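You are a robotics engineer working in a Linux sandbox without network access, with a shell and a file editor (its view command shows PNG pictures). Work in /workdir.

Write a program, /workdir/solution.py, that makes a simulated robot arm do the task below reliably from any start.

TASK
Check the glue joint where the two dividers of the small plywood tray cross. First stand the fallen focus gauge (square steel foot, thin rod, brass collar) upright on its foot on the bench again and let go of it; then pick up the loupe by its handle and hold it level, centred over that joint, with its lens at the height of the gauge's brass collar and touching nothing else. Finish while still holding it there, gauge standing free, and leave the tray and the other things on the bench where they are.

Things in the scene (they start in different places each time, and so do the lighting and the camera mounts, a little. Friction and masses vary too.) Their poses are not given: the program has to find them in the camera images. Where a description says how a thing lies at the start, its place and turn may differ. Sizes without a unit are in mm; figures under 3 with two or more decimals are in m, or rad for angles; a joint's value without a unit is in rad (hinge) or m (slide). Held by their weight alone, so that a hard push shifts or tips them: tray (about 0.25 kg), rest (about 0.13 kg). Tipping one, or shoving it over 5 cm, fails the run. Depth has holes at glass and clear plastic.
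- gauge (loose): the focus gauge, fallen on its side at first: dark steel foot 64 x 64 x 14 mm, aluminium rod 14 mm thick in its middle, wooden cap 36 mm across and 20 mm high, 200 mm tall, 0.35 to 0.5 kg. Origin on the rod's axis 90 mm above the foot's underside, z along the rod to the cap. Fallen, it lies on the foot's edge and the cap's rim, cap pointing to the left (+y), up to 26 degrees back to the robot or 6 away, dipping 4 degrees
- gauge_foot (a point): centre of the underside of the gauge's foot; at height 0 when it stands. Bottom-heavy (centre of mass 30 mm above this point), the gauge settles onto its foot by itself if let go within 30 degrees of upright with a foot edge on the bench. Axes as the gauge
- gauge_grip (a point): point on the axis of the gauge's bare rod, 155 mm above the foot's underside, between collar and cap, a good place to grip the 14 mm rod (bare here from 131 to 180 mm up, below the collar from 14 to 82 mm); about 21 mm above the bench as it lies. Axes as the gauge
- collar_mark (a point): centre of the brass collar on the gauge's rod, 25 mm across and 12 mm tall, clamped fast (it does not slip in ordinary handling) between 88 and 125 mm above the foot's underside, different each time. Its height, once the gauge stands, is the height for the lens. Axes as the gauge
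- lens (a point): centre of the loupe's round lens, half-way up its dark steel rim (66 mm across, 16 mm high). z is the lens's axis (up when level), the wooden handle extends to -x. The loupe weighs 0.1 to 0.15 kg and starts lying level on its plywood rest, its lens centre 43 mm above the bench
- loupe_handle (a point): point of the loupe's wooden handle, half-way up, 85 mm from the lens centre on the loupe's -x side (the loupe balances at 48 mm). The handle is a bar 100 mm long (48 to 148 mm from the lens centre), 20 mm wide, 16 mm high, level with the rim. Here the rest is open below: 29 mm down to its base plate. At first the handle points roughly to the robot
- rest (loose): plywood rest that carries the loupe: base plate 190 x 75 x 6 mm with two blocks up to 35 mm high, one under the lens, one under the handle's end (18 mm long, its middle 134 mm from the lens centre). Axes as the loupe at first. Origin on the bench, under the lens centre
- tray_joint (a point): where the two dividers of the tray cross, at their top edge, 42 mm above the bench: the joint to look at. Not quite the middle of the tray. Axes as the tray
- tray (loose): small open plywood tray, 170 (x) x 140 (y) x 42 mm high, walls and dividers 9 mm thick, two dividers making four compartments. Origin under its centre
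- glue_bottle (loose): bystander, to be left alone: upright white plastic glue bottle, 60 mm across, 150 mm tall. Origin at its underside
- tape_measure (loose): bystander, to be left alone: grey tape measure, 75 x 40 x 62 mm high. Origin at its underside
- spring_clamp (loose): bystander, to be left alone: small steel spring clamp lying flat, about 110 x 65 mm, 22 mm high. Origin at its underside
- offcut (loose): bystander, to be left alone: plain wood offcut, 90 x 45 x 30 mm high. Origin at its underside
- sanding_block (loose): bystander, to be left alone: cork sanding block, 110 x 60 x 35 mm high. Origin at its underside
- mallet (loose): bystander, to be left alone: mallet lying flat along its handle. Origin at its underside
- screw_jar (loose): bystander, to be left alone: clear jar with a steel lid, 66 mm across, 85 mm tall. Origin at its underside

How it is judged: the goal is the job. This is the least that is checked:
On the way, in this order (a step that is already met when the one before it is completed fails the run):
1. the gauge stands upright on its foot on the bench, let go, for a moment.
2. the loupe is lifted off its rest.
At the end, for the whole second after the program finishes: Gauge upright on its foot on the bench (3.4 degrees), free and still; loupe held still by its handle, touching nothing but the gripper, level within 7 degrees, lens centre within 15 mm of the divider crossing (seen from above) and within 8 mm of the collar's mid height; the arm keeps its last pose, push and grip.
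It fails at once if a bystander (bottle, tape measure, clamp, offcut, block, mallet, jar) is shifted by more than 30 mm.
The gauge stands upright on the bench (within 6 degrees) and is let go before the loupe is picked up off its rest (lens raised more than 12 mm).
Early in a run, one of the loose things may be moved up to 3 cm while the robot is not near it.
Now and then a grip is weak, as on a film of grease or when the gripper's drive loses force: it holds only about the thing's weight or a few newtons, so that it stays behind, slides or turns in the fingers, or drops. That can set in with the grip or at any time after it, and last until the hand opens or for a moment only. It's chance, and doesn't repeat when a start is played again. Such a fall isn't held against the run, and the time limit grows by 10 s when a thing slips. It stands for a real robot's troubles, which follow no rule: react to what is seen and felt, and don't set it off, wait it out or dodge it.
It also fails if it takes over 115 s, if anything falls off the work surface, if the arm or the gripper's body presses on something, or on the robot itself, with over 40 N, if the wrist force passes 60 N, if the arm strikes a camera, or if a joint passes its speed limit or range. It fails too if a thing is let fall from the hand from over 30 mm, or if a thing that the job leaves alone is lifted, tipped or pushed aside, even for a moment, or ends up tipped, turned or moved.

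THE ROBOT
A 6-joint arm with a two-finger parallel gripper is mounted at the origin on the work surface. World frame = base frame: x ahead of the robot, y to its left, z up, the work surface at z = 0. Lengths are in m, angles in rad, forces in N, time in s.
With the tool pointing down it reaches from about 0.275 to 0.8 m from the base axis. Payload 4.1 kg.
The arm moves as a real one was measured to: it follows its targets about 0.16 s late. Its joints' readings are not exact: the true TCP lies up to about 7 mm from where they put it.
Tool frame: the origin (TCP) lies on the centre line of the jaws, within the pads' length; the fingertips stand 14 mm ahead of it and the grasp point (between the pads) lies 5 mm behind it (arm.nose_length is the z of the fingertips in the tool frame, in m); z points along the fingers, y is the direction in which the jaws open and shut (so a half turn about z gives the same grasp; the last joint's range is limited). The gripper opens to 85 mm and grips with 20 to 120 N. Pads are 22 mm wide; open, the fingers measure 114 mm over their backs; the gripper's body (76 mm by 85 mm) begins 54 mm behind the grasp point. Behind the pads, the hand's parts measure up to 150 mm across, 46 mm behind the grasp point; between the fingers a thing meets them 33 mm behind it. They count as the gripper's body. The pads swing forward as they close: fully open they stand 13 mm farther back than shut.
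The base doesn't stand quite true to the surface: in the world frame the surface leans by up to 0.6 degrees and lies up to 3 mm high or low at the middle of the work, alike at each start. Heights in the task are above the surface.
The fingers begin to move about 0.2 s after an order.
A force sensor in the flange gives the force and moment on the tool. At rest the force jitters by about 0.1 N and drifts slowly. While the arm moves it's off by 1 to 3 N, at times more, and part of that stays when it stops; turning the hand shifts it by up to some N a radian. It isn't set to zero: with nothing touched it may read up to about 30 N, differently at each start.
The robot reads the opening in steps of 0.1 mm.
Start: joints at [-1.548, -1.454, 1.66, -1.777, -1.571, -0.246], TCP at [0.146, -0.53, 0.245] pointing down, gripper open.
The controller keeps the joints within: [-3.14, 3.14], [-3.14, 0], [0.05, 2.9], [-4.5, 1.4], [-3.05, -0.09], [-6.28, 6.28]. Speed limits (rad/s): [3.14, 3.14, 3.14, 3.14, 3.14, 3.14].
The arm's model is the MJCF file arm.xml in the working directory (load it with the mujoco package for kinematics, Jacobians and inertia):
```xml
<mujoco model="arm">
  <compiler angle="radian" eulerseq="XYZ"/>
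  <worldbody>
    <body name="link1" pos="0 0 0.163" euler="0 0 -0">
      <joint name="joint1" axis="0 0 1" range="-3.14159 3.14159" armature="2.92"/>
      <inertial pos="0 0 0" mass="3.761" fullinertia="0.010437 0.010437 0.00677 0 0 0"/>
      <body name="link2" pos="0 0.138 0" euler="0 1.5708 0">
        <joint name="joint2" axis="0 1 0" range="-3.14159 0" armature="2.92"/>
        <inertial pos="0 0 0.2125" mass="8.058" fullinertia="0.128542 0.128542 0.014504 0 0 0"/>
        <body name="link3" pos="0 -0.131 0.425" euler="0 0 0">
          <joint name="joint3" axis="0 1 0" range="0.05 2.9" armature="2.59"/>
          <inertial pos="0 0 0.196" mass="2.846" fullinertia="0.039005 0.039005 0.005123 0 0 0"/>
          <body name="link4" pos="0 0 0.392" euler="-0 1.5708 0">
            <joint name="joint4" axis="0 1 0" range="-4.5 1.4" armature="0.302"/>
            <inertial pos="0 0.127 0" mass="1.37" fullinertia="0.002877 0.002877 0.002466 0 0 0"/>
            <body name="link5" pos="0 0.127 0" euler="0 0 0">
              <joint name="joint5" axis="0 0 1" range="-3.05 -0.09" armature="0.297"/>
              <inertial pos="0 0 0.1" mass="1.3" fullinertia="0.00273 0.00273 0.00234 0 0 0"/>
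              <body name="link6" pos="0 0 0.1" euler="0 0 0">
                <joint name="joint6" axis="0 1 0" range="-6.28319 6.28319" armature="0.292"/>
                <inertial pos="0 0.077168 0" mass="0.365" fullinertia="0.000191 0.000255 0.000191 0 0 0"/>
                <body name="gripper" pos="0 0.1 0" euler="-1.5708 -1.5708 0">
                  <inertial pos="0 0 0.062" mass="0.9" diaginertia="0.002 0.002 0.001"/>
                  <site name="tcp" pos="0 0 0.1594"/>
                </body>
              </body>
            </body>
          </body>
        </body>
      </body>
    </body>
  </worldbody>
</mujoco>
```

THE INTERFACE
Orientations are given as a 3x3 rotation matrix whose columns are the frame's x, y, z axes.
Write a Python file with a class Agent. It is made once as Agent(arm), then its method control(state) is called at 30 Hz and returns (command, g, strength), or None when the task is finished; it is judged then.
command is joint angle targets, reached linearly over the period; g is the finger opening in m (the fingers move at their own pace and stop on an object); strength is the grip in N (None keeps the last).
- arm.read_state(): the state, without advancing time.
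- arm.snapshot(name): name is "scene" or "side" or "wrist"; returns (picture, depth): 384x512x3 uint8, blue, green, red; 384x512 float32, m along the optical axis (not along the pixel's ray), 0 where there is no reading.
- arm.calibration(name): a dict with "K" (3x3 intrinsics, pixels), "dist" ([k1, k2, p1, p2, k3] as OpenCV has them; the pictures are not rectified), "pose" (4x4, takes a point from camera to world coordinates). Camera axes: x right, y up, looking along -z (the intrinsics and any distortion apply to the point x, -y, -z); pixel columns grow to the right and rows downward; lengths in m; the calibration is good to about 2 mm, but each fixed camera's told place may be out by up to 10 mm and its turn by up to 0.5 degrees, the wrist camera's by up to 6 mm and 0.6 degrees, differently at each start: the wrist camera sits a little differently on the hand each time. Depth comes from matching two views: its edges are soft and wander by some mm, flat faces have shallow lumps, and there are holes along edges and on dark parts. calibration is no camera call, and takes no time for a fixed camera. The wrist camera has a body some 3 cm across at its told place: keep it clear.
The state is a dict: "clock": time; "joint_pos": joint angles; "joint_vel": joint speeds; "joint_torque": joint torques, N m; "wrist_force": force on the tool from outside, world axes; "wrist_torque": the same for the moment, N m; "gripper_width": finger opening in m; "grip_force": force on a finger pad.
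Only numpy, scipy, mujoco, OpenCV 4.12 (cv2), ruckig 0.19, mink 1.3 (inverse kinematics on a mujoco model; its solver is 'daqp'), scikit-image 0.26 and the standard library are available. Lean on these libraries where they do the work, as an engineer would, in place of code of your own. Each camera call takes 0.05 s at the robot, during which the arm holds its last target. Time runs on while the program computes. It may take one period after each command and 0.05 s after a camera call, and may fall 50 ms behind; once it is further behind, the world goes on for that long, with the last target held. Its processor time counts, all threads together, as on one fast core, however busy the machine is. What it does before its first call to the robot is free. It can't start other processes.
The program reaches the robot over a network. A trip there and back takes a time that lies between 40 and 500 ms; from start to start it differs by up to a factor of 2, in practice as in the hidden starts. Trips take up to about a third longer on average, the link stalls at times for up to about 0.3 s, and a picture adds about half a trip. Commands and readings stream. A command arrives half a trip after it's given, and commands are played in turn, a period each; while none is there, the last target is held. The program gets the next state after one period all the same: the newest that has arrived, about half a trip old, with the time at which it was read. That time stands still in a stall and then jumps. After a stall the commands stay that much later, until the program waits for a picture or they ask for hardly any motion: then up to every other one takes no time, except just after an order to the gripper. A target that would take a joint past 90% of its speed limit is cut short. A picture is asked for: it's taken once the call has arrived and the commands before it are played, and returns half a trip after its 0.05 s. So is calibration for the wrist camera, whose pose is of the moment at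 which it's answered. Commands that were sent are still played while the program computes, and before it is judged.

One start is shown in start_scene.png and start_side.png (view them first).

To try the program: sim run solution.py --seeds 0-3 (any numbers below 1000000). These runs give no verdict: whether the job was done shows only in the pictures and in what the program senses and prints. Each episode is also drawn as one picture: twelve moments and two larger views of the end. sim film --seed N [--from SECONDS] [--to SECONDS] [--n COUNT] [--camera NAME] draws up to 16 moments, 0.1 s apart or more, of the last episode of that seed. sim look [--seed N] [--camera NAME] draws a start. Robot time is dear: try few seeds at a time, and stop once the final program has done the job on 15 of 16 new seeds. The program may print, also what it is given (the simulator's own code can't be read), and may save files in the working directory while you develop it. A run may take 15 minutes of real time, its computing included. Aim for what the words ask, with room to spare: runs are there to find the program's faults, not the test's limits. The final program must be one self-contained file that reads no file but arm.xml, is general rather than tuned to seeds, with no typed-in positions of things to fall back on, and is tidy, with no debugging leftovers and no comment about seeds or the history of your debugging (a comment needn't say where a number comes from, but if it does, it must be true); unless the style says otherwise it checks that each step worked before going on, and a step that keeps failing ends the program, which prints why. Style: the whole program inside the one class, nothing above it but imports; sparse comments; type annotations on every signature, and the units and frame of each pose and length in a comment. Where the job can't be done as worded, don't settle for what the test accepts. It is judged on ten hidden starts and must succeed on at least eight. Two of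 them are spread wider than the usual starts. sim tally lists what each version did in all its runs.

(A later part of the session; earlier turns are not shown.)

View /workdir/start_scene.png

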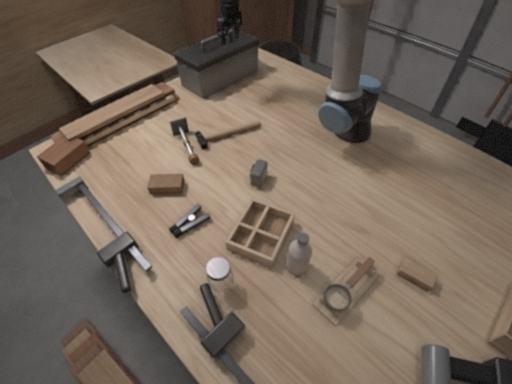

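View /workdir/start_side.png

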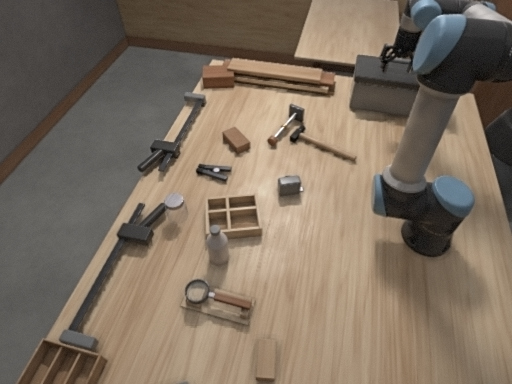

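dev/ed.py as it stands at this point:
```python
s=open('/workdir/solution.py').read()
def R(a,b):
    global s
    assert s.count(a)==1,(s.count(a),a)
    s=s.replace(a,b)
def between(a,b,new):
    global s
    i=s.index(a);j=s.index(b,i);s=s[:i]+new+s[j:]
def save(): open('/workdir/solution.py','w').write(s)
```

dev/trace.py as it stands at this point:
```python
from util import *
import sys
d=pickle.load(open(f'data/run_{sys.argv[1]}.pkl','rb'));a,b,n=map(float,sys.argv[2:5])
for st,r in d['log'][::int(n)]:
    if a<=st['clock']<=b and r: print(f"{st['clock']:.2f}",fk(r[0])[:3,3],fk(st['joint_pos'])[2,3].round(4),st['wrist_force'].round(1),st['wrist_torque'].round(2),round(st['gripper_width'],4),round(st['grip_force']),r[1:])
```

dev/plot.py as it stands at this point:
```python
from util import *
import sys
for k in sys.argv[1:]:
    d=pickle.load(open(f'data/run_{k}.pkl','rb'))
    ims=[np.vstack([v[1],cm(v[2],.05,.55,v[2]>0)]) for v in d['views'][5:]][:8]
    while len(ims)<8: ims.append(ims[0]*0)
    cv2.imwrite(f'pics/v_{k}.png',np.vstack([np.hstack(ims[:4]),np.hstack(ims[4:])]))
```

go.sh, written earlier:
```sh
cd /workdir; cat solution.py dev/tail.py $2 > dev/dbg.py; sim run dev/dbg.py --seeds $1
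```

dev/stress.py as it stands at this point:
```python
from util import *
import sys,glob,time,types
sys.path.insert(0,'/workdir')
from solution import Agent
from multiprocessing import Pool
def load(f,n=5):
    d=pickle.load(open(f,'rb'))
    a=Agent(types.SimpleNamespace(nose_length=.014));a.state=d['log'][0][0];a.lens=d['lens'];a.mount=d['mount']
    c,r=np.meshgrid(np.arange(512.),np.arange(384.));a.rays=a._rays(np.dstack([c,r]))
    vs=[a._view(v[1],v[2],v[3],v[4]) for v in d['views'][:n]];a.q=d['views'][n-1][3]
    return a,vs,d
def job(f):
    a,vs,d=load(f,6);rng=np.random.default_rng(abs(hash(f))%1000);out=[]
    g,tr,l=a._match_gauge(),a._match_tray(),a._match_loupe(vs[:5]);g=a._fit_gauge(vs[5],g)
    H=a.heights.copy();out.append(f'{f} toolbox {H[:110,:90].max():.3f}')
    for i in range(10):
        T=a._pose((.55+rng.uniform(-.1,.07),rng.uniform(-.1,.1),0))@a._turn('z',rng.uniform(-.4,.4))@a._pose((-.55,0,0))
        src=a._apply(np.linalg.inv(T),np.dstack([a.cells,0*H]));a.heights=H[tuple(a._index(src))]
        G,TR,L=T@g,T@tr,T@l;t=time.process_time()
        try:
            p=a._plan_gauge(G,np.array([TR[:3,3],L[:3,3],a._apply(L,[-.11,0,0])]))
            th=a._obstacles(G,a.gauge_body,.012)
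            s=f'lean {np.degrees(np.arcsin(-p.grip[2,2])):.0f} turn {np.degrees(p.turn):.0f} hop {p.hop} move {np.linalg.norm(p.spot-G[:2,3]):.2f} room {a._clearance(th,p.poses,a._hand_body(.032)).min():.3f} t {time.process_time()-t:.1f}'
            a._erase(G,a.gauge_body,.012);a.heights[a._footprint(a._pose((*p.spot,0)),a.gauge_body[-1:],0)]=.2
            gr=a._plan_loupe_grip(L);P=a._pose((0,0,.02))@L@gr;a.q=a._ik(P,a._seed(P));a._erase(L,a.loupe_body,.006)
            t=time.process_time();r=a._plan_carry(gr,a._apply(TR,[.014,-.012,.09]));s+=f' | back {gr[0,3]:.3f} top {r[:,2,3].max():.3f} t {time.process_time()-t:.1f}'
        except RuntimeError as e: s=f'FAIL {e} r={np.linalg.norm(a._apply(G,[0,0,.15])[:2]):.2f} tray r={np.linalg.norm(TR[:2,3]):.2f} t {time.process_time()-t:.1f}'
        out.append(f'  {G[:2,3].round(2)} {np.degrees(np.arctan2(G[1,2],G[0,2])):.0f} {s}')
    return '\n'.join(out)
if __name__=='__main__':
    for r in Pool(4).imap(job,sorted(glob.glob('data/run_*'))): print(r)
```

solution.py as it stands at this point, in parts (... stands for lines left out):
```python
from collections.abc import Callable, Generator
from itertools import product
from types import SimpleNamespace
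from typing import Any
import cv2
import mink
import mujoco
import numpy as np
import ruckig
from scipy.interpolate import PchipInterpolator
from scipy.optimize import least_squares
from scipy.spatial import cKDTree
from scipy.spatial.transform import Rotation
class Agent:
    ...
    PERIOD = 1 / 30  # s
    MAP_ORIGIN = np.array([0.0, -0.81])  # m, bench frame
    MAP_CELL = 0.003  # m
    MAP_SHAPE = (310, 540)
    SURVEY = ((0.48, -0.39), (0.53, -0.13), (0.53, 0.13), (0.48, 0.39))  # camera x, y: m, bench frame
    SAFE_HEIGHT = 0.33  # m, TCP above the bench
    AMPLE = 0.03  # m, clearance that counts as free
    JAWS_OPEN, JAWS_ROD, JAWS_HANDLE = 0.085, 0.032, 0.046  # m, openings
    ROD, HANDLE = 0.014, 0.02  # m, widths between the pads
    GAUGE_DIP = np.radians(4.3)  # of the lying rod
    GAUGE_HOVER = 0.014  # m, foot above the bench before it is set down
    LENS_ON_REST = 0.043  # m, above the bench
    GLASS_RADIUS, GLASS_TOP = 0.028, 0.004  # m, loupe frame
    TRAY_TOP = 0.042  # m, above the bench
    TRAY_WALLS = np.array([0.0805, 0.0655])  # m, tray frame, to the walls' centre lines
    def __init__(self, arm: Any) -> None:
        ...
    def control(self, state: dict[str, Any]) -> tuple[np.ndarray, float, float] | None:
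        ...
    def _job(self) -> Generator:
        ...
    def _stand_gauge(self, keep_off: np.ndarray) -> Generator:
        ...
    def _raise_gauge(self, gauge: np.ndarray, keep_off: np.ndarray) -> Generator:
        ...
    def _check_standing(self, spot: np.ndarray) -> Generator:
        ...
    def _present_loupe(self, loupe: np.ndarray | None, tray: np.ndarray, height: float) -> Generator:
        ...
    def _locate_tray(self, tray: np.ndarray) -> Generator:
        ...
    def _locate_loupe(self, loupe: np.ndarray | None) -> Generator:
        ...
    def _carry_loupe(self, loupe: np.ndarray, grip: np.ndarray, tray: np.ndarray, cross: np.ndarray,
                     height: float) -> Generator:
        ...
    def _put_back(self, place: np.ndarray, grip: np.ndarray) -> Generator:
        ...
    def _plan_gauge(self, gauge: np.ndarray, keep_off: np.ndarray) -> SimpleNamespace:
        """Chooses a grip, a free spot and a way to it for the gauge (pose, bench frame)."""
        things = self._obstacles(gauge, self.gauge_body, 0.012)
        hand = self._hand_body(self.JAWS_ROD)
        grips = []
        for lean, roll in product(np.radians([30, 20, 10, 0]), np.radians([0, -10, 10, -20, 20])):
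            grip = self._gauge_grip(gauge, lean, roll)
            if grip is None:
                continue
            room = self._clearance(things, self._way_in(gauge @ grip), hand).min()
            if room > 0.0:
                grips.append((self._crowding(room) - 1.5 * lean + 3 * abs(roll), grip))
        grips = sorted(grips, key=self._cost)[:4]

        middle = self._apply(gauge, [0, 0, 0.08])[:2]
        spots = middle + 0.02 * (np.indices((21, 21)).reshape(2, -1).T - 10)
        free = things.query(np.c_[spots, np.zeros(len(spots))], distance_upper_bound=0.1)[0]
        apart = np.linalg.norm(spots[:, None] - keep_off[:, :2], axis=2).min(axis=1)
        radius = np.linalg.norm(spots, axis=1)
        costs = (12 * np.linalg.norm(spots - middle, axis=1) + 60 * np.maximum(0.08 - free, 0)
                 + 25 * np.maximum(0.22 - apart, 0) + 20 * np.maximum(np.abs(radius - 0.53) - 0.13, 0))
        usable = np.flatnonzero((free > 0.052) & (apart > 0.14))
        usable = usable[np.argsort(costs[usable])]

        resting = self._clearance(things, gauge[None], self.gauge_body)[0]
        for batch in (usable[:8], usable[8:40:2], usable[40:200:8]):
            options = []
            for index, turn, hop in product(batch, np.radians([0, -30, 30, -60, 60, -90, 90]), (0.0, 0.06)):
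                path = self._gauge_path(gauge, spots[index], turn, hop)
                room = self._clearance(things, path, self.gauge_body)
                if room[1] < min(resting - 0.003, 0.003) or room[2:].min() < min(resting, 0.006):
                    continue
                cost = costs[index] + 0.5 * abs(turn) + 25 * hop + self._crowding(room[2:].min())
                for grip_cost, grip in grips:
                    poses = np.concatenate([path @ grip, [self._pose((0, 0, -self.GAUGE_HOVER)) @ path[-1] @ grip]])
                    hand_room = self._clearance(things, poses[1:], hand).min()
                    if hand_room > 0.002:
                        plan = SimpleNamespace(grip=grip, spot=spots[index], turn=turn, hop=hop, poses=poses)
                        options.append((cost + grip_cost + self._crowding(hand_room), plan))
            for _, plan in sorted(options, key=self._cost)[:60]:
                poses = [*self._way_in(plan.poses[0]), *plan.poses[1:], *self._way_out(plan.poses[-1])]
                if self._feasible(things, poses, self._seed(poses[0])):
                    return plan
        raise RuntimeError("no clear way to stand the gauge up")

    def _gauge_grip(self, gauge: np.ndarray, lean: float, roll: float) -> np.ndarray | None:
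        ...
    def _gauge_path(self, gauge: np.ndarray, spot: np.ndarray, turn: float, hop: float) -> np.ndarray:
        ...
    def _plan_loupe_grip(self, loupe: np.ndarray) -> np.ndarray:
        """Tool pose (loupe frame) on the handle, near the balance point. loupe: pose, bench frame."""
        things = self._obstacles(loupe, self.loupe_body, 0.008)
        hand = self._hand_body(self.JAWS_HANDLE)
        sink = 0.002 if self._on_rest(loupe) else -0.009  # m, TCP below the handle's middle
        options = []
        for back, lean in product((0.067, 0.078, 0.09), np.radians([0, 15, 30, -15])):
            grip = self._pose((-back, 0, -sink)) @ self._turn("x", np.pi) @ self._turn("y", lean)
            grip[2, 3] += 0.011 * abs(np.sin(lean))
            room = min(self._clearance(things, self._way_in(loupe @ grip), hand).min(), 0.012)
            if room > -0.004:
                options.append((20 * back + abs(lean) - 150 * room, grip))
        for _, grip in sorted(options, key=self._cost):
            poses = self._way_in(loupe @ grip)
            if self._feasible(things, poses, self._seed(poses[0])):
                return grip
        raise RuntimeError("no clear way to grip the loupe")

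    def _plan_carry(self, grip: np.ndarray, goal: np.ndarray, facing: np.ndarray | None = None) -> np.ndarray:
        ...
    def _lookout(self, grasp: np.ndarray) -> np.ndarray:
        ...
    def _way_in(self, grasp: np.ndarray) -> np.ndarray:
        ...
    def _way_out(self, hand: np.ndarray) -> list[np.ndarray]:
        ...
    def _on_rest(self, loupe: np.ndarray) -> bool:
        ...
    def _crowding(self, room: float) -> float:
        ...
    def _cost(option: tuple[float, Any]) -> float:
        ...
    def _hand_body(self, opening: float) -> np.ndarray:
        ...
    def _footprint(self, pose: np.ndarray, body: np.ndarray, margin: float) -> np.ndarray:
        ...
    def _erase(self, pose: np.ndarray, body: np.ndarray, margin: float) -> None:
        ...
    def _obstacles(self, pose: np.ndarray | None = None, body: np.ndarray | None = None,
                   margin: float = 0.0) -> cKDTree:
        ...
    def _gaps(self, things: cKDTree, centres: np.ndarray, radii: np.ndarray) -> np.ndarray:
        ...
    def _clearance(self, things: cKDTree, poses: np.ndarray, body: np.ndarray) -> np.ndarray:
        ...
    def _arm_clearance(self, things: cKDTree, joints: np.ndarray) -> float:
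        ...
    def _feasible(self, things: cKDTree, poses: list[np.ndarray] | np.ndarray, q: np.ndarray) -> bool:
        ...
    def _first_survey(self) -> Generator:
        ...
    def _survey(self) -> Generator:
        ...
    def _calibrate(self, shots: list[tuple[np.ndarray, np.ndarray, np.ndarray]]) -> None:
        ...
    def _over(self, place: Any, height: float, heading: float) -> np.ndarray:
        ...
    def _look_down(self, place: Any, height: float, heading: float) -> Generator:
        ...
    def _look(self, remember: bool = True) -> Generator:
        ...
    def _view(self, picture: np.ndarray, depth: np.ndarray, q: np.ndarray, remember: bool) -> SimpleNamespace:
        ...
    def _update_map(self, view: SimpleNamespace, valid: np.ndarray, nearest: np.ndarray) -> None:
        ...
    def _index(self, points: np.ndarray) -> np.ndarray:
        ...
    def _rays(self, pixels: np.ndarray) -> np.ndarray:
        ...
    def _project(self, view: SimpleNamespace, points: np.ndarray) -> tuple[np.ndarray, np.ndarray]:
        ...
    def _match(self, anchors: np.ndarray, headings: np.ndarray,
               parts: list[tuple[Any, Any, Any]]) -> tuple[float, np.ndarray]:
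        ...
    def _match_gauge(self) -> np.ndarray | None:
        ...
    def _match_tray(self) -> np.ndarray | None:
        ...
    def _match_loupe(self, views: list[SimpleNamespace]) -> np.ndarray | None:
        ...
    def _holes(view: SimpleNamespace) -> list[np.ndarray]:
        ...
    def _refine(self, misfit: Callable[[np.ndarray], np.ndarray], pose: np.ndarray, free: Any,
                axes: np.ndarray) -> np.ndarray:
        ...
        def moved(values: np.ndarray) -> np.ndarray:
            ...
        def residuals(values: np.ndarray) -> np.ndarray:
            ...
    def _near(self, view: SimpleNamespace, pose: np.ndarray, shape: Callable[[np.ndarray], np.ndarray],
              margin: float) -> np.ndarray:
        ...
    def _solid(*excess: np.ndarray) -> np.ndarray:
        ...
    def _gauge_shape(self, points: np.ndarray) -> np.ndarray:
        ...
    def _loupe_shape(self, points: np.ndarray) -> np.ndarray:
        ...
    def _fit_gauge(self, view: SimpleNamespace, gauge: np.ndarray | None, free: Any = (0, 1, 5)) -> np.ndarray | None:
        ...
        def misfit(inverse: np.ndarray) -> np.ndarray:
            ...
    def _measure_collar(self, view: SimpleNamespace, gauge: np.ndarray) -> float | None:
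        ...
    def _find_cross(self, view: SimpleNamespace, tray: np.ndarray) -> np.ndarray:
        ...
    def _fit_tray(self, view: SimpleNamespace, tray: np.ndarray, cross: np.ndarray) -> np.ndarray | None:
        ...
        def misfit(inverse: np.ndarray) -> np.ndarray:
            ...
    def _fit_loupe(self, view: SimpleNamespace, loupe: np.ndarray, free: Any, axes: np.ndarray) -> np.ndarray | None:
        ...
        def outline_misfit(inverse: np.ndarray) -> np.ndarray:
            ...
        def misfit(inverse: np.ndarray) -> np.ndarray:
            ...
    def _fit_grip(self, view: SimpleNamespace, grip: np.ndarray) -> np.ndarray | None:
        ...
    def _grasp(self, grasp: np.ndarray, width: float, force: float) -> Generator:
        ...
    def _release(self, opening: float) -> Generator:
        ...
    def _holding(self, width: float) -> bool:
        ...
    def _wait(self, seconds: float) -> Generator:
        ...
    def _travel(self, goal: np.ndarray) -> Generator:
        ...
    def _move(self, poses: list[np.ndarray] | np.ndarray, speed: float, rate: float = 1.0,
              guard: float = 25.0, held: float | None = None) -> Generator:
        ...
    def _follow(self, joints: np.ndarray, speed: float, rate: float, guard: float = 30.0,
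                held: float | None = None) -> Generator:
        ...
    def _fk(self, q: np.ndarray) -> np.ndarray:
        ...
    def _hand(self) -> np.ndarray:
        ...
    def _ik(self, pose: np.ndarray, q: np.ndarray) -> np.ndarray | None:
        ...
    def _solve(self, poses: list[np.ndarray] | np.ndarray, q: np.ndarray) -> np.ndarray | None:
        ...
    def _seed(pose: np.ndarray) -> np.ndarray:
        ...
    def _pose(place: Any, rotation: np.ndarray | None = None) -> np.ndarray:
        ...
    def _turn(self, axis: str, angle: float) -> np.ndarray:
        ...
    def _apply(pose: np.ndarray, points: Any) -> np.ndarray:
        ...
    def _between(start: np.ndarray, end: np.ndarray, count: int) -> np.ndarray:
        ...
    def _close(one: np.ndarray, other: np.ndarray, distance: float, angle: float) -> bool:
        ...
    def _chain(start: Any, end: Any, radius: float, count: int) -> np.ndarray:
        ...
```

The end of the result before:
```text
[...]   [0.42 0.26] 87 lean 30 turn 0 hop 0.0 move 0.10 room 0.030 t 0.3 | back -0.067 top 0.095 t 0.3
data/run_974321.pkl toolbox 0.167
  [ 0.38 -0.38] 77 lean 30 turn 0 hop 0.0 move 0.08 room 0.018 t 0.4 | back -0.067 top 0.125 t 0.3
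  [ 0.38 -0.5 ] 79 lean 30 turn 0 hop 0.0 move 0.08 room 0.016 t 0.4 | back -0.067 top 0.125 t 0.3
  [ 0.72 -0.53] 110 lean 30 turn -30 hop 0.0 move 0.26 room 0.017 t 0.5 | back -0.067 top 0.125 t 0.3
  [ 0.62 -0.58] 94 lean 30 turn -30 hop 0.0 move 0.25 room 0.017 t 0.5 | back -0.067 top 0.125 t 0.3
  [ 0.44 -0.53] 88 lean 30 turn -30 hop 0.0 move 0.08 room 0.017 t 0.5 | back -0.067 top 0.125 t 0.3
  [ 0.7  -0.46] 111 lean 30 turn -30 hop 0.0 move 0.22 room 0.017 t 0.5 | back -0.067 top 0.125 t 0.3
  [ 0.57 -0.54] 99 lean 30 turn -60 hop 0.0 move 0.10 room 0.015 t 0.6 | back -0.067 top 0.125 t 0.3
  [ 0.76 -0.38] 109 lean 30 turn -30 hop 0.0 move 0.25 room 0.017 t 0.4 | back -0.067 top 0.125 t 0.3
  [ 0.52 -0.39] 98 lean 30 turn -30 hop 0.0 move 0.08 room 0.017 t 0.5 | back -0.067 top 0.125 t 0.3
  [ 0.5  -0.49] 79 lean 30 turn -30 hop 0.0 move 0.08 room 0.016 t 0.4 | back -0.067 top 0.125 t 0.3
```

```bash
cd /workdir; cat > dev/e3.py <<'E'
from ed import *
between("        grips = []\n","        middle = self._apply(gauge",
'''        grips = []
        for lean in np.radians([30, 20, 10, 0]):
            options = []
            for roll in np.radians([0, -10, 10, -20, 20]):
                grip = self._gauge_grip(gauge, lean, roll)
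                room = -1 if grip is None else self._clearance(things, self._way_in(gauge @ grip), hand).min()
                if room > 0:
                    options.append((self._crowding(room) - 1.5 * lean + 3 * abs(roll), grip))
            for cost, grip in sorted(options, key=self._cost):
                if self._feasible(things, self._way_in(gauge @ grip), self._seed(gauge @ grip)):
                    grips.append((cost, grip))
                    break

''')
R("self._feasible(things, poses, self._seed(poses[0])):\n                    return plan","self._feasible(things, poses, self._seed(poses[0])):\n                    return plan")
save()
E
python3 dev/e3.py; sed -i 's/abs(hash(f))%1000/int(f[-10:-4])/; s/range(10)/range(16)/' dev/stress.py; OMP_NUM_THREADS=1 OPENBLAS_NUM_THREADS=1 python3 dev/stress.py > dev/s.txt; grep -c lean dev/s.txt; grep -E 'FAIL|lean -?0|t [1-9]' dev/s.txt
cat > dev/i2.py <<'E'

Injected = Agent
class Agent(Injected):
    once = True; fake = False; high = False
    def _grasp(s, grasp, width, force):
        tilt = TILT.get(s.mode[1])
        if width == s.HANDLE and s.once and tilt:
            s.once = False
            r = yield from super()._grasp(grasp @ s._turn('y', np.radians(tilt)), width, force)
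            yield from s._move([s._pose((0, 0, .045)) @ s._hand()], .1)
            s.high = True; s.fake = tilt > 20; s.nom = None
            return r
        return (yield from super()._grasp(grasp, width, force))
    def _move(s, poses, *a, **k):
        if s.high:
            s.high = False; poses = [s._pose((0, 0, .03)) @ poses[0]]
        return (yield from super()._move(poses, *a, **k))
    def _fit_grip(s, view, grip):
        r = super()._fit_grip(view, grip)
        if s.fake: s.fake = False; return grip
        return r
TILT = {-1: 14, -2: 25}
MODES={946129:('_grasp',35,.03,10),931457:('none',-2,0,0),949771:('none',-1,0,0),974321:('_grasp',15,.0139,999)}
E
cat dev/inj.py dev/i2.py > dev/i1.py; bash dev/go.sh 1,2,3,5 dev/i1.py | grep -vE 'measure_collar|drawn'
```

```text
112
seed 1: ran (49.92 s, 2.17 s of it while the program computed)
  peaks (forces smoothed over 0.04 s; joint_speed as a share of its limit): {'wrist_N': 10.69, 'joint_speed': 0.44}
  printed:
    inject ('_grasp', 35, 0.03, 10)
      8.2 match_loupe: p[ 0.5312 -0.2257  0.043 ] x[1.    0.015 0.   ] z[0. 0. 1.]
     12.6 fit_gauge: p[0.5931 0.0929 0.033 ] x[0.027 0.07  0.997] z[ 0.364  0.928 -0.075]
     12.6 plan_gauge: spot[0.6222 0.1672] turn -30 hop 0.0 grip p[ 0.0039 -0.0007  0.1616] x[ 0.171 -0.03  -0.985] z[-0.97   0.171 -0.174]
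     14.8 fit_gauge: p[0.5939 0.0933 0.033 ] x[0.027 0.07  0.997] z[ 0.358  0.931 -0.075]
     18.7 grasp: True w 0.0106 gf 98
     26.6 move: False w 0.0103 gf 98
     29.5 raise_gauge: [0.6223 0.1672 0.    ]
     33.0 fit_gauge: p[0.6412 0.1727 0.0007] x[0.721 0.692 0.009] z[-0.014  0.001  1.   ]
     33.0 check_standing: True
     35.1 locate_tray: p[ 0.5517 -0.0466  0.    ] x[0.969 0.248 0.   ] z[0. 0. 1.] | [ 0.0135 -0.0115]
     37.2 match_loupe: p[ 0.5331 -0.2236  0.043 ] x[ 1.    -0.012  0.   ] z[0. 0. 1.]
     41.3 grasp: True w 0.0190 gf 59
     43.1 fit_grip: p[-0.0679 -0.0005 -0.0032] x[ 1. -0.  0.] z[ 0. -0. -1.] w 0.0190 gf 59
     43.1 plan_carry: route top 0.095 end p[ 0.5676 -0.0544  0.0938] x[ 1.    -0.012  0.   ] z[0. 0. 1.]
     46.2 fit_grip: p[-0.0679 -0.0005 -0.0031] x[1. 0. 0.] z[ 0. -0. -1.] w 0.0190 gf 59
     47.1 fit_grip: p[-0.0679 -0.0005 -0.0032] x[ 1. -0. -0.] z[-0. -0. -1.] w 0.0190 gf 59
     47.1 carry_loupe: True
    Done: gauge standing, lens held over the joint 94 mm above the bench
    key 946129 mount [0.0018 0.0041 0.0019] clock 46.475
seed 2: ran (37.3 s, 3.58 s of it while the program computed)
  peaks (forces smoothed over 0.04 s; joint_speed as a share of its limit): {'wrist_N': 6.12, 'joint_speed': 0.44}
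  printed:
    inject ('none', -2, 0, 0)
      7.2 match_loupe: p[ 0.5903 -0.231   0.043 ] x[ 0.956 -0.294  0.   ] z[0. 0. 1.]
     11.0 fit_gauge: p[0.6441 0.1955 0.033 ] x[-0.015  0.074  0.997] z[-0.195  0.978 -0.075]
     11.0 plan_gauge: spot[0.6085 0.2538] turn 0 hop 0.0 grip p[0.0017 0.     0.1537] x[ 0.5    0.    -0.866] z[-0.866  0.    -0.5  ]
     13.2 fit_gauge: p[0.6431 0.1962 0.033 ] x[-0.014  0.074  0.997] z[-0.191  0.979 -0.075]
     16.9 grasp: True w 0.0107 gf 98
     23.2 move: False w 0.0125 gf 39
     25.7 raise_gauge: [0.6085 0.2538 0.    ]
     27.7 check_standing: False
    The gauge is not standing yet
     31.2 fit_gauge: None
    The gauge or its collar is not clear in the picture
     32.4 fit_gauge: None
    The gauge or its collar is not clear in the picture
     33.6 fit_gauge: None
    The gauge or its collar is not clear in the picture
     34.8 fit_gauge: None
    The gauge or its collar is not clear in the picture
    Stopped: could not stand the gauge up
    key 931457 mount [ 0.0041 -0.0008  0.0002] clock 34.3583
seed 3: ran (74.02 s, 2.95 s of it while the program computed)
  peaks (forces smoothed over 0.04 s; joint_speed as a share of its limit): {'wrist_N': 10.59, 'joint_speed': 0.44}
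  printed:
    inject ('none', -1, 0, 0)
      8.3 match_loupe: p[ 0.5323 -0.2321  0.043 ] x[ 0.979 -0.206  0.   ] z[0. 0. 1.]
     12.9 fit_gauge: p[0.5093 0.2725 0.033 ] x[0.003 0.075 0.997] z[ 0.044  0.996 -0.075]
     12.9 plan_gauge: spot[0.4928 0.3522] turn 0 hop 0.0 grip p[0.0017 0.     0.1537] x[ 0.5    0.    -0.866] z[-0.866  0.    -0.5  ]
     15.1 fit_gauge: p[0.5087 0.2734 0.033 ] x[0.003 0.075 0.997] z[ 0.043  0.996 -0.075]
     18.9 grasp: True w 0.0107 gf 98
     29.8 move: False w 0.0107 gf 98
     32.6 raise_gauge: [0.4928 0.3522 0.    ]
     35.0 fit_gauge: p[ 0.4935  0.3518 -0.    ] x[0.092 0.996 0.002] z[ 0.002 -0.002  1.   ]
     35.0 check_standing: True
     37.5 locate_tray: p[ 0.6797 -0.0122  0.    ] x[ 0.943 -0.333  0.   ] z[0. 0. 1.] | [ 0.013  -0.0119]
     39.7 match_loupe: p[ 0.5326 -0.234   0.043 ] x[ 0.974 -0.227  0.   ] z[0. 0. 1.]
     43.9 grasp: True w 0.0189 gf 59
     46.8 fit_grip: p[-0.0676 -0.0004 -0.0015] x[0.97  0.    0.242] z[ 0.242 -0.    -0.97 ] w 0.0189 gf 59
     46.8 carry_loupe: False
    The loupe is loose in the fingers: putting it back
     47.8 fit_grip: p[-0.0676 -0.0004 -0.0015] x[0.97  0.    0.242] z[ 0.242 -0.    -0.97 ] w 0.0189 gf 59
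     50.6 put_back: None
     54.6 match_loupe: p[ 0.531  -0.2319  0.043 ] x[ 0.976 -0.22   0.   ] z[0. 0. 1.]
     56.8 locate_tray: p[ 0.6798 -0.0117  0.    ] x[ 0.942 -0.335  0.   ] z[0. 0. 1.] | [ 0.0131 -0.0123]
     59.1 match_loupe: p[ 0.5322 -0.2332  0.043 ] x[ 0.983 -0.186  0.   ] z[0. 0. 1.]
     63.2 grasp: True w 0.0189 gf 59
     64.9 fit_grip: p[-0.0677  0.0006 -0.0016] x[ 1.    -0.     0.001] z[ 0.001 -0.    -1.   ] w 0.0189 gf 59
     64.9 plan_carry: route top 0.099 end p[ 0.688  -0.0277  0.099 ] x[ 0.983 -0.186 -0.   ] z[-0.  0.  1.]
     68.6 fit_grip: p[-0.0677  0.0006 -0.0016] x[ 1.    -0.     0.001] z[ 0.001 -0.    -1.   ] w 0.0189 gf 59
     70.0 fit_grip: p[-0.0677  0.0006 -0.0016] x[ 1.    -0.     0.001] z[ 0.001 -0.    -1.   ] w 0.0189 gf 59
     71.0 fit_grip: p[-0.0677  0.0006 -0.0016] x[ 1. -0.  0.] z[ 0. -0. -1.] w 0.0189 gf 59
     71.0 carry_loupe: True
    Done: gauge standing, lens held over the joint 99 mm above the bench
    key 949771 mount [-0.0009 -0.0002  0.0034] clock 70.3833
seed 5: ran (54.02 s, 2.28 s of it while the program computed)
  peaks (forces smoothed over 0.04 s; joint_speed as a share of its limit): {'wrist_N': 4.88, 'joint_speed': 0.44}
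  printed:
    inject ('_grasp', 15, 0.0139, 999)
      7.4 match_loupe: p[0.5717 0.3777 0.043 ] x[ 0.962 -0.272  0.   ] z[0. 0. 1.]
     12.1 fit_gauge: p[ 0.5554 -0.4839  0.033 ] x[-0.002  0.075  0.997] z[-0.021  0.997 -0.075]
     12.1 plan_gauge: spot[ 0.5337 -0.3841] turn -30 hop 0.0 grip p[ 0.0043 -0.0008  0.1552] x[ 0.492 -0.087 -0.866] z[-0.853  0.15  -0.5  ]
     14.4 fit_gauge: p[ 0.5545 -0.4825  0.033 ] x[-0.002  0.075  0.997] z[-0.02   0.997 -0.075]
     18.2 grasp: True w 0.0103 gf 99
     32.1 raise_gauge: [ 0.5337 -0.3841  0.    ]
     34.7 fit_gauge: p[ 0.5232 -0.4007 -0.0004] x[ 0.485  0.875 -0.007] z[0.007 0.004 1.   ]
     34.7 check_standing: True
     37.0 locate_tray: p[0.681  0.0179 0.    ] x[ 0.995 -0.097  0.   ] z[0. 0. 1.] | [ 0.0137 -0.0122]
     39.4 match_loupe: p[0.5684 0.3772 0.043 ] x[ 0.955 -0.298  0.   ] z[0. 0. 1.]
     43.3 grasp: True w 0.0189 gf 59
     44.9 fit_grip: p[-0.0671 -0.0003 -0.0012] x[ 1.    -0.    -0.002] z[-0.002 -0.    -1.   ] w 0.0189 gf 58
     44.9 plan_carry: route top 0.133 end p[0.6935 0.0044 0.1025] x[ 0.955 -0.298 -0.   ] z[-0. -0.  1.]
     49.5 fit_grip: p[-0.0671 -0.0003 -0.001 ] x[ 1.     0.    -0.005] z[-0.005 -0.    -1.   ] w 0.0189 gf 58
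     50.8 fit_grip: p[-0.0671 -0.0003 -0.0013] x[ 1.     0.    -0.001] z[-0.001 -0.    -1.   ] w 0.0189 gf 58
     51.6 fit_grip: p[-0.0671 -0.0003 -0.001 ] x[ 1.    -0.    -0.005] z[-0.005 -0.    -1.   ] w 0.0189 gf 58
     51.6 carry_loupe: True
    Done: gauge standing, lens held over the joint 103 mm above the bench
    key 974321 mount [-0.0047 -0.0013 -0.0019] clock 51.0917
4 run
```

```bash
cd /workdir; cp data/run_931457.pkl data/fail_a.pkl; sim film --seed 2 --from 17 --to 27 --n 16 --camera scene; python3 dev/trace.py 931457 17 26 5; python3 dev/plot.py 931457
```

View /workdir/pics/part_4_2.png

View /workdir/pics/v_931457.png

```text
picture: /workdir/pics/part_4_2.png
17.14 [0.6141 0.3462 0.0332] 0.028 [  0.2  -2.6 -13.8] [ 0.83 -0.28  0.28] 0.0107 98 (0.0, 100.0)
17.32 [0.6144 0.3456 0.049 ] 0.028 [ -0.2  -2.7 -14.2] [ 0.87 -0.29  0.3 ] 0.0107 98 (0.0, 100.0)
17.49 [0.6116 0.3483 0.0706] 0.0301 [  0.2  -4.6 -17.6] [ 0.94 -0.19  0.19] 0.0107 98 (0.0, 100.0)
17.65 [0.6077 0.3511 0.091 ] 0.0399 [ -0.3  -4.2 -18.5] [ 1.35 -0.    0.07] 0.0107 98 (0.0, 100.0)
17.82 [0.6047 0.3507 0.1096] 0.0583 [  0.5  -4.  -20. ] [1.54 0.02 0.08] 0.0107 98 (0.0, 100.0)
17.97 [0.6021 0.3478 0.1259] 0.0769 [ -0.4  -3.8 -19.7] [1.29 0.01 0.06] 0.0107 98 (0.0, 100.0)
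18.13 [0.6002 0.3428 0.1403] 0.0964 [ -0.   -3.3 -19.8] [ 0.93 -0.07  0.07] 0.0107 98 (0.0, 100.0)
18.32 [0.5986 0.3358 0.1522] 0.1154 [  0.6  -3.7 -19.7] [ 0.54 -0.17  0.05] 0.0107 98 (0.0, 100.0)
18.48 [0.5972 0.3269 0.1619] 0.1299 [  0.2  -3.3 -21. ] [ 0.22 -0.24  0.07] 0.0107 98 (0.0, 100.0)
18.65 [0.596  0.3164 0.169 ] 0.143 [  0.1  -4.6 -20. ] [-0.14 -0.3   0.07] 0.0107 98 (0.0, 100.0)
18.82 [0.6    0.2956 0.1733] 0.1548 [  0.2  -3.6 -20.9] [-0.53 -0.38  0.06] 0.0107 98 (0.0, 100.0)
18.97 [0.6042 0.2767 0.1747] 0.1621 [ -0.6  -2.9 -21.4] [-0.84 -0.42  0.06] 0.0107 98 (0.0, 100.0)
19.15 [0.6065 0.2615 0.1732] 0.169 [ -0.2  -3.7 -20.3] [-1.21 -0.5   0.07] 0.0107 98 (0.0, 100.0)
19.32 [0.6085 0.2531 0.1721] 0.1727 [ -0.3  -3.7 -20.8] [-1.54 -0.59  0.06] 0.0107 98 (0.0, 100.0)
19.47 [0.6088 0.2509 0.1716] 0.1741 [  0.2  -3.5 -20.4] [-1.64 -0.62  0.04] 0.0107 98 (0.0, 100.0)
19.64 [0.6088 0.2508 0.1716] 0.1728 [ -0.2  -5.1 -22.1] [-1.97 -0.66  0.06] 0.0107 98 (0.0, 100.0)
19.82 [0.6088 0.2508 0.1716] 0.1719 [ -0.2  -4.7 -21.5] [-2.12 -0.72  0.07] 0.0107 98 (0.0, 100.0)
19.98 [0.6088 0.2508 0.1716] 0.1712 [ -0.1  -4.2 -21.8] [-2.16 -0.72  0.04] 0.0107 98 (0.0, 100.0)
20.14 [0.6088 0.2508 0.1716] 0.1711 [ -0.4  -3.9 -21.9] [-2.13 -0.72  0.05] 0.0107 98 (0.0, 100.0)
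20.32 [0.6088 0.2508 0.1716] 0.1712 [ -0.8  -3.8 -21.8] [-2.12 -0.72  0.06] 0.0107 98 (0.0, 100.0)
20.49 [0.6088 0.2508 0.1715] 0.1712 [ -0.9  -4.  -22.3] [-2.13 -0.72  0.06] 0.0107 98 (0.0, 100.0)
20.66 [0.6088 0.2508 0.1713] 0.1712 [ -0.7  -4.1 -22.3] [-2.13 -0.72  0.05] 0.0107 98 (0.0, 100.0)
20.82 [0.6088 0.2508 0.1709] 0.1711 [ -1.2  -3.9 -21.8] [-2.13 -0.71  0.07] 0.0107 98 (0.0, 100.0)
20.98 [0.6089 0.2508 0.1705] 0.171 [ -0.7  -4.2 -22.2] [-2.13 -0.72  0.05] 0.0107 98 (0.0, 100.0)
21.15 [0.6089 0.2508 0.17  ] 0.1707 [ -0.9  -4.  -22.2] [-2.12 -0.7   0.06] 0.0107 98 (0.0, 100.0)
21.32 [0.6089 0.2508 0.1696] 0.1703 [ -0.8  -3.8 -21.8] [-2.12 -0.7   0.05] 0.0107 98 (0.0, 100.0)
21.49 [0.6089 0.2508 0.1692] 0.1699 [ -0.5  -4.  -22. ] [-2.13 -0.71  0.06] 0.0107 98 (0.0, 100.0)
21.66 [0.6089 0.2508 0.1688] 0.1695 [ -0.5  -4.1 -21.5] [-2.12 -0.7   0.05] 0.0107 98 (0.0, 100.0)
21.82 [0.6089 0.2508 0.1684] 0.169 [ -0.3  -4.4 -21.6] [-2.12 -0.72  0.07] 0.0107 98 (0.0, 100.0)
21.99 [0.6089 0.2508 0.1679] 0.1686 [ -0.2  -4.7 -21.5] [-2.13 -0.7   0.08] 0.0107 98 (0.0, 100.0)
22.16 [0.6089 0.2508 0.1675] 0.1682 [ -0.9  -4.7 -21.5] [-2.11 -0.69  0.09] 0.0121 51 (0.0, 100.0)
22.32 [0.6089 0.2508 0.1671] 0.1678 [ -0.4  -4.1 -21.3] [-2.08 -0.69  0.08] 0.0126 38 (0.0, 100.0)
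22.48 [0.6089 0.2508 0.1667] 0.1675 [ -0.4  -5.2 -18.8] [-1.61 -0.56  0.07] 0.0126 37 (0.0, 100.0)
22.66 [0.6089 0.2508 0.1668] 0.1674 [  0.   -5.6 -16.3] [-1.05 -0.45  0.01] 0.0126 37 (0.0, 100.0)
22.82 [0.6089 0.2508 0.1672] 0.1671 [  0.6  -5.7 -15. ] [-0.81 -0.43 -0.03] 0.0126 37 (0.0, 100.0)
22.98 [0.6089 0.2508 0.1677] 0.167 [  0.3  -5.3 -14.8] [-0.81 -0.45 -0.05] 0.0126 36 (0.0, 100.0)
23.15 [0.6089 0.2508 0.1678] 0.1671 [ -0.   -5.6 -16.5] [-1.23 -0.56 -0.06] 0.0125 39 (0.0, 100.0)
23.31 [0.6089 0.2508 0.1678] 0.1673 [ -0.4  -4.9 -19.2] [-1.77 -0.64  0.04] 0.0125 39 (0.06, 100.0)
23.48 [0.6089 0.2508 0.1678] 0.1674 [ -0.8  -4.9 -20.3] [-1.99 -0.67  0.06] 0.0125 39 (0.06, 100.0)
23.65 [0.6089 0.2508 0.1678] 0.1675 [ -0.6  -4.6 -20.3] [-2.01 -0.68  0.06] 0.0125 39 (0.06, 100.0)
23.79 [0.6089 0.2508 0.1678] 0.1676 [ -1.4  -4.8 -19.1] [-1.83 -0.56  0.13] 0.0295 1 (0.06, 100.0)
23.98 [0.6089 0.2508 0.1678] 0.1674 [ -1.3  -4.8 -20.5] [-2.11 -0.54  0.1 ] 0.058 2 (0.06, 100.0)
24.15 [0.6089 0.2508 0.1678] 0.1677 [  0.   -4.7 -17.8] [-1.57 -0.59 -0.05] 0.06 1 (0.06, 100.0)
24.32 [0.6089 0.2507 0.1679] 0.1677 [ -0.   -4.7 -18. ] [-1.59 -0.58 -0.04] 0.06 1 (0.06, 100.0)
24.48 [0.6102 0.2442 0.1717] 0.1677 [ -0.   -4.7 -18.1] [-1.66 -0.58 -0.04] 0.06 1 (0.06, 100.0)
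24.64 [0.6142 0.2235 0.1836] 0.1676 [ -0.2  -4.9 -18.3] [-1.76 -0.56  0.01] 0.06 1 (0.06, 100.0)
24.81 [0.6207 0.19   0.2028] 0.1685 [ -0.9  -4.  -21.3] [-2.12 -0.55  0.08] 0.06 2 (0.06, 100.0)
24.99 [0.6238 0.1738 0.2347] 0.1761 [ -0.6  -1.9 -22.3] [-2.08 -0.57  0.09] 0.06 2 (0.06, 100.0)
25.06 [0.6238 0.1735 0.2763] 0.1812 [ -1.4  -2.7 -22.5] [-2.06 -0.57  0.07] 0.06 2 (0.06, 100.0)
25.32 [0.6238 0.1732 0.3113] 0.2091 [ -0.7  -6.  -21.4] [-1.95 -0.59  0.05] 0.06 2 (0.06, 100.0)
25.48 [0.6238 0.1731 0.3298] 0.2297 [ -1.5  -6.  -21.8] [-2.3  -0.61  0.05] 0.06 2 (0.06, 100.0)
25.63 [0.6238 0.1731 0.3333] 0.2641 [  0.1  -4.5 -21.2] [-2.04 -0.67 -0.03] 0.06 4 (0.06, 100.0)
25.82 [0.6217 0.1749 0.3327] 0.305 [ -1.4  -4.3 -20.2] [-1.94 -0.53  0.1 ] 0.06 2 (0.085, 100.0)
25.98 [0.6023 0.1906 0.3268] 0.325 [ -0.2  -3.5 -20.5] [-1.85 -0.54  0.08] 0.06 1 (0.085, 100.0)
```

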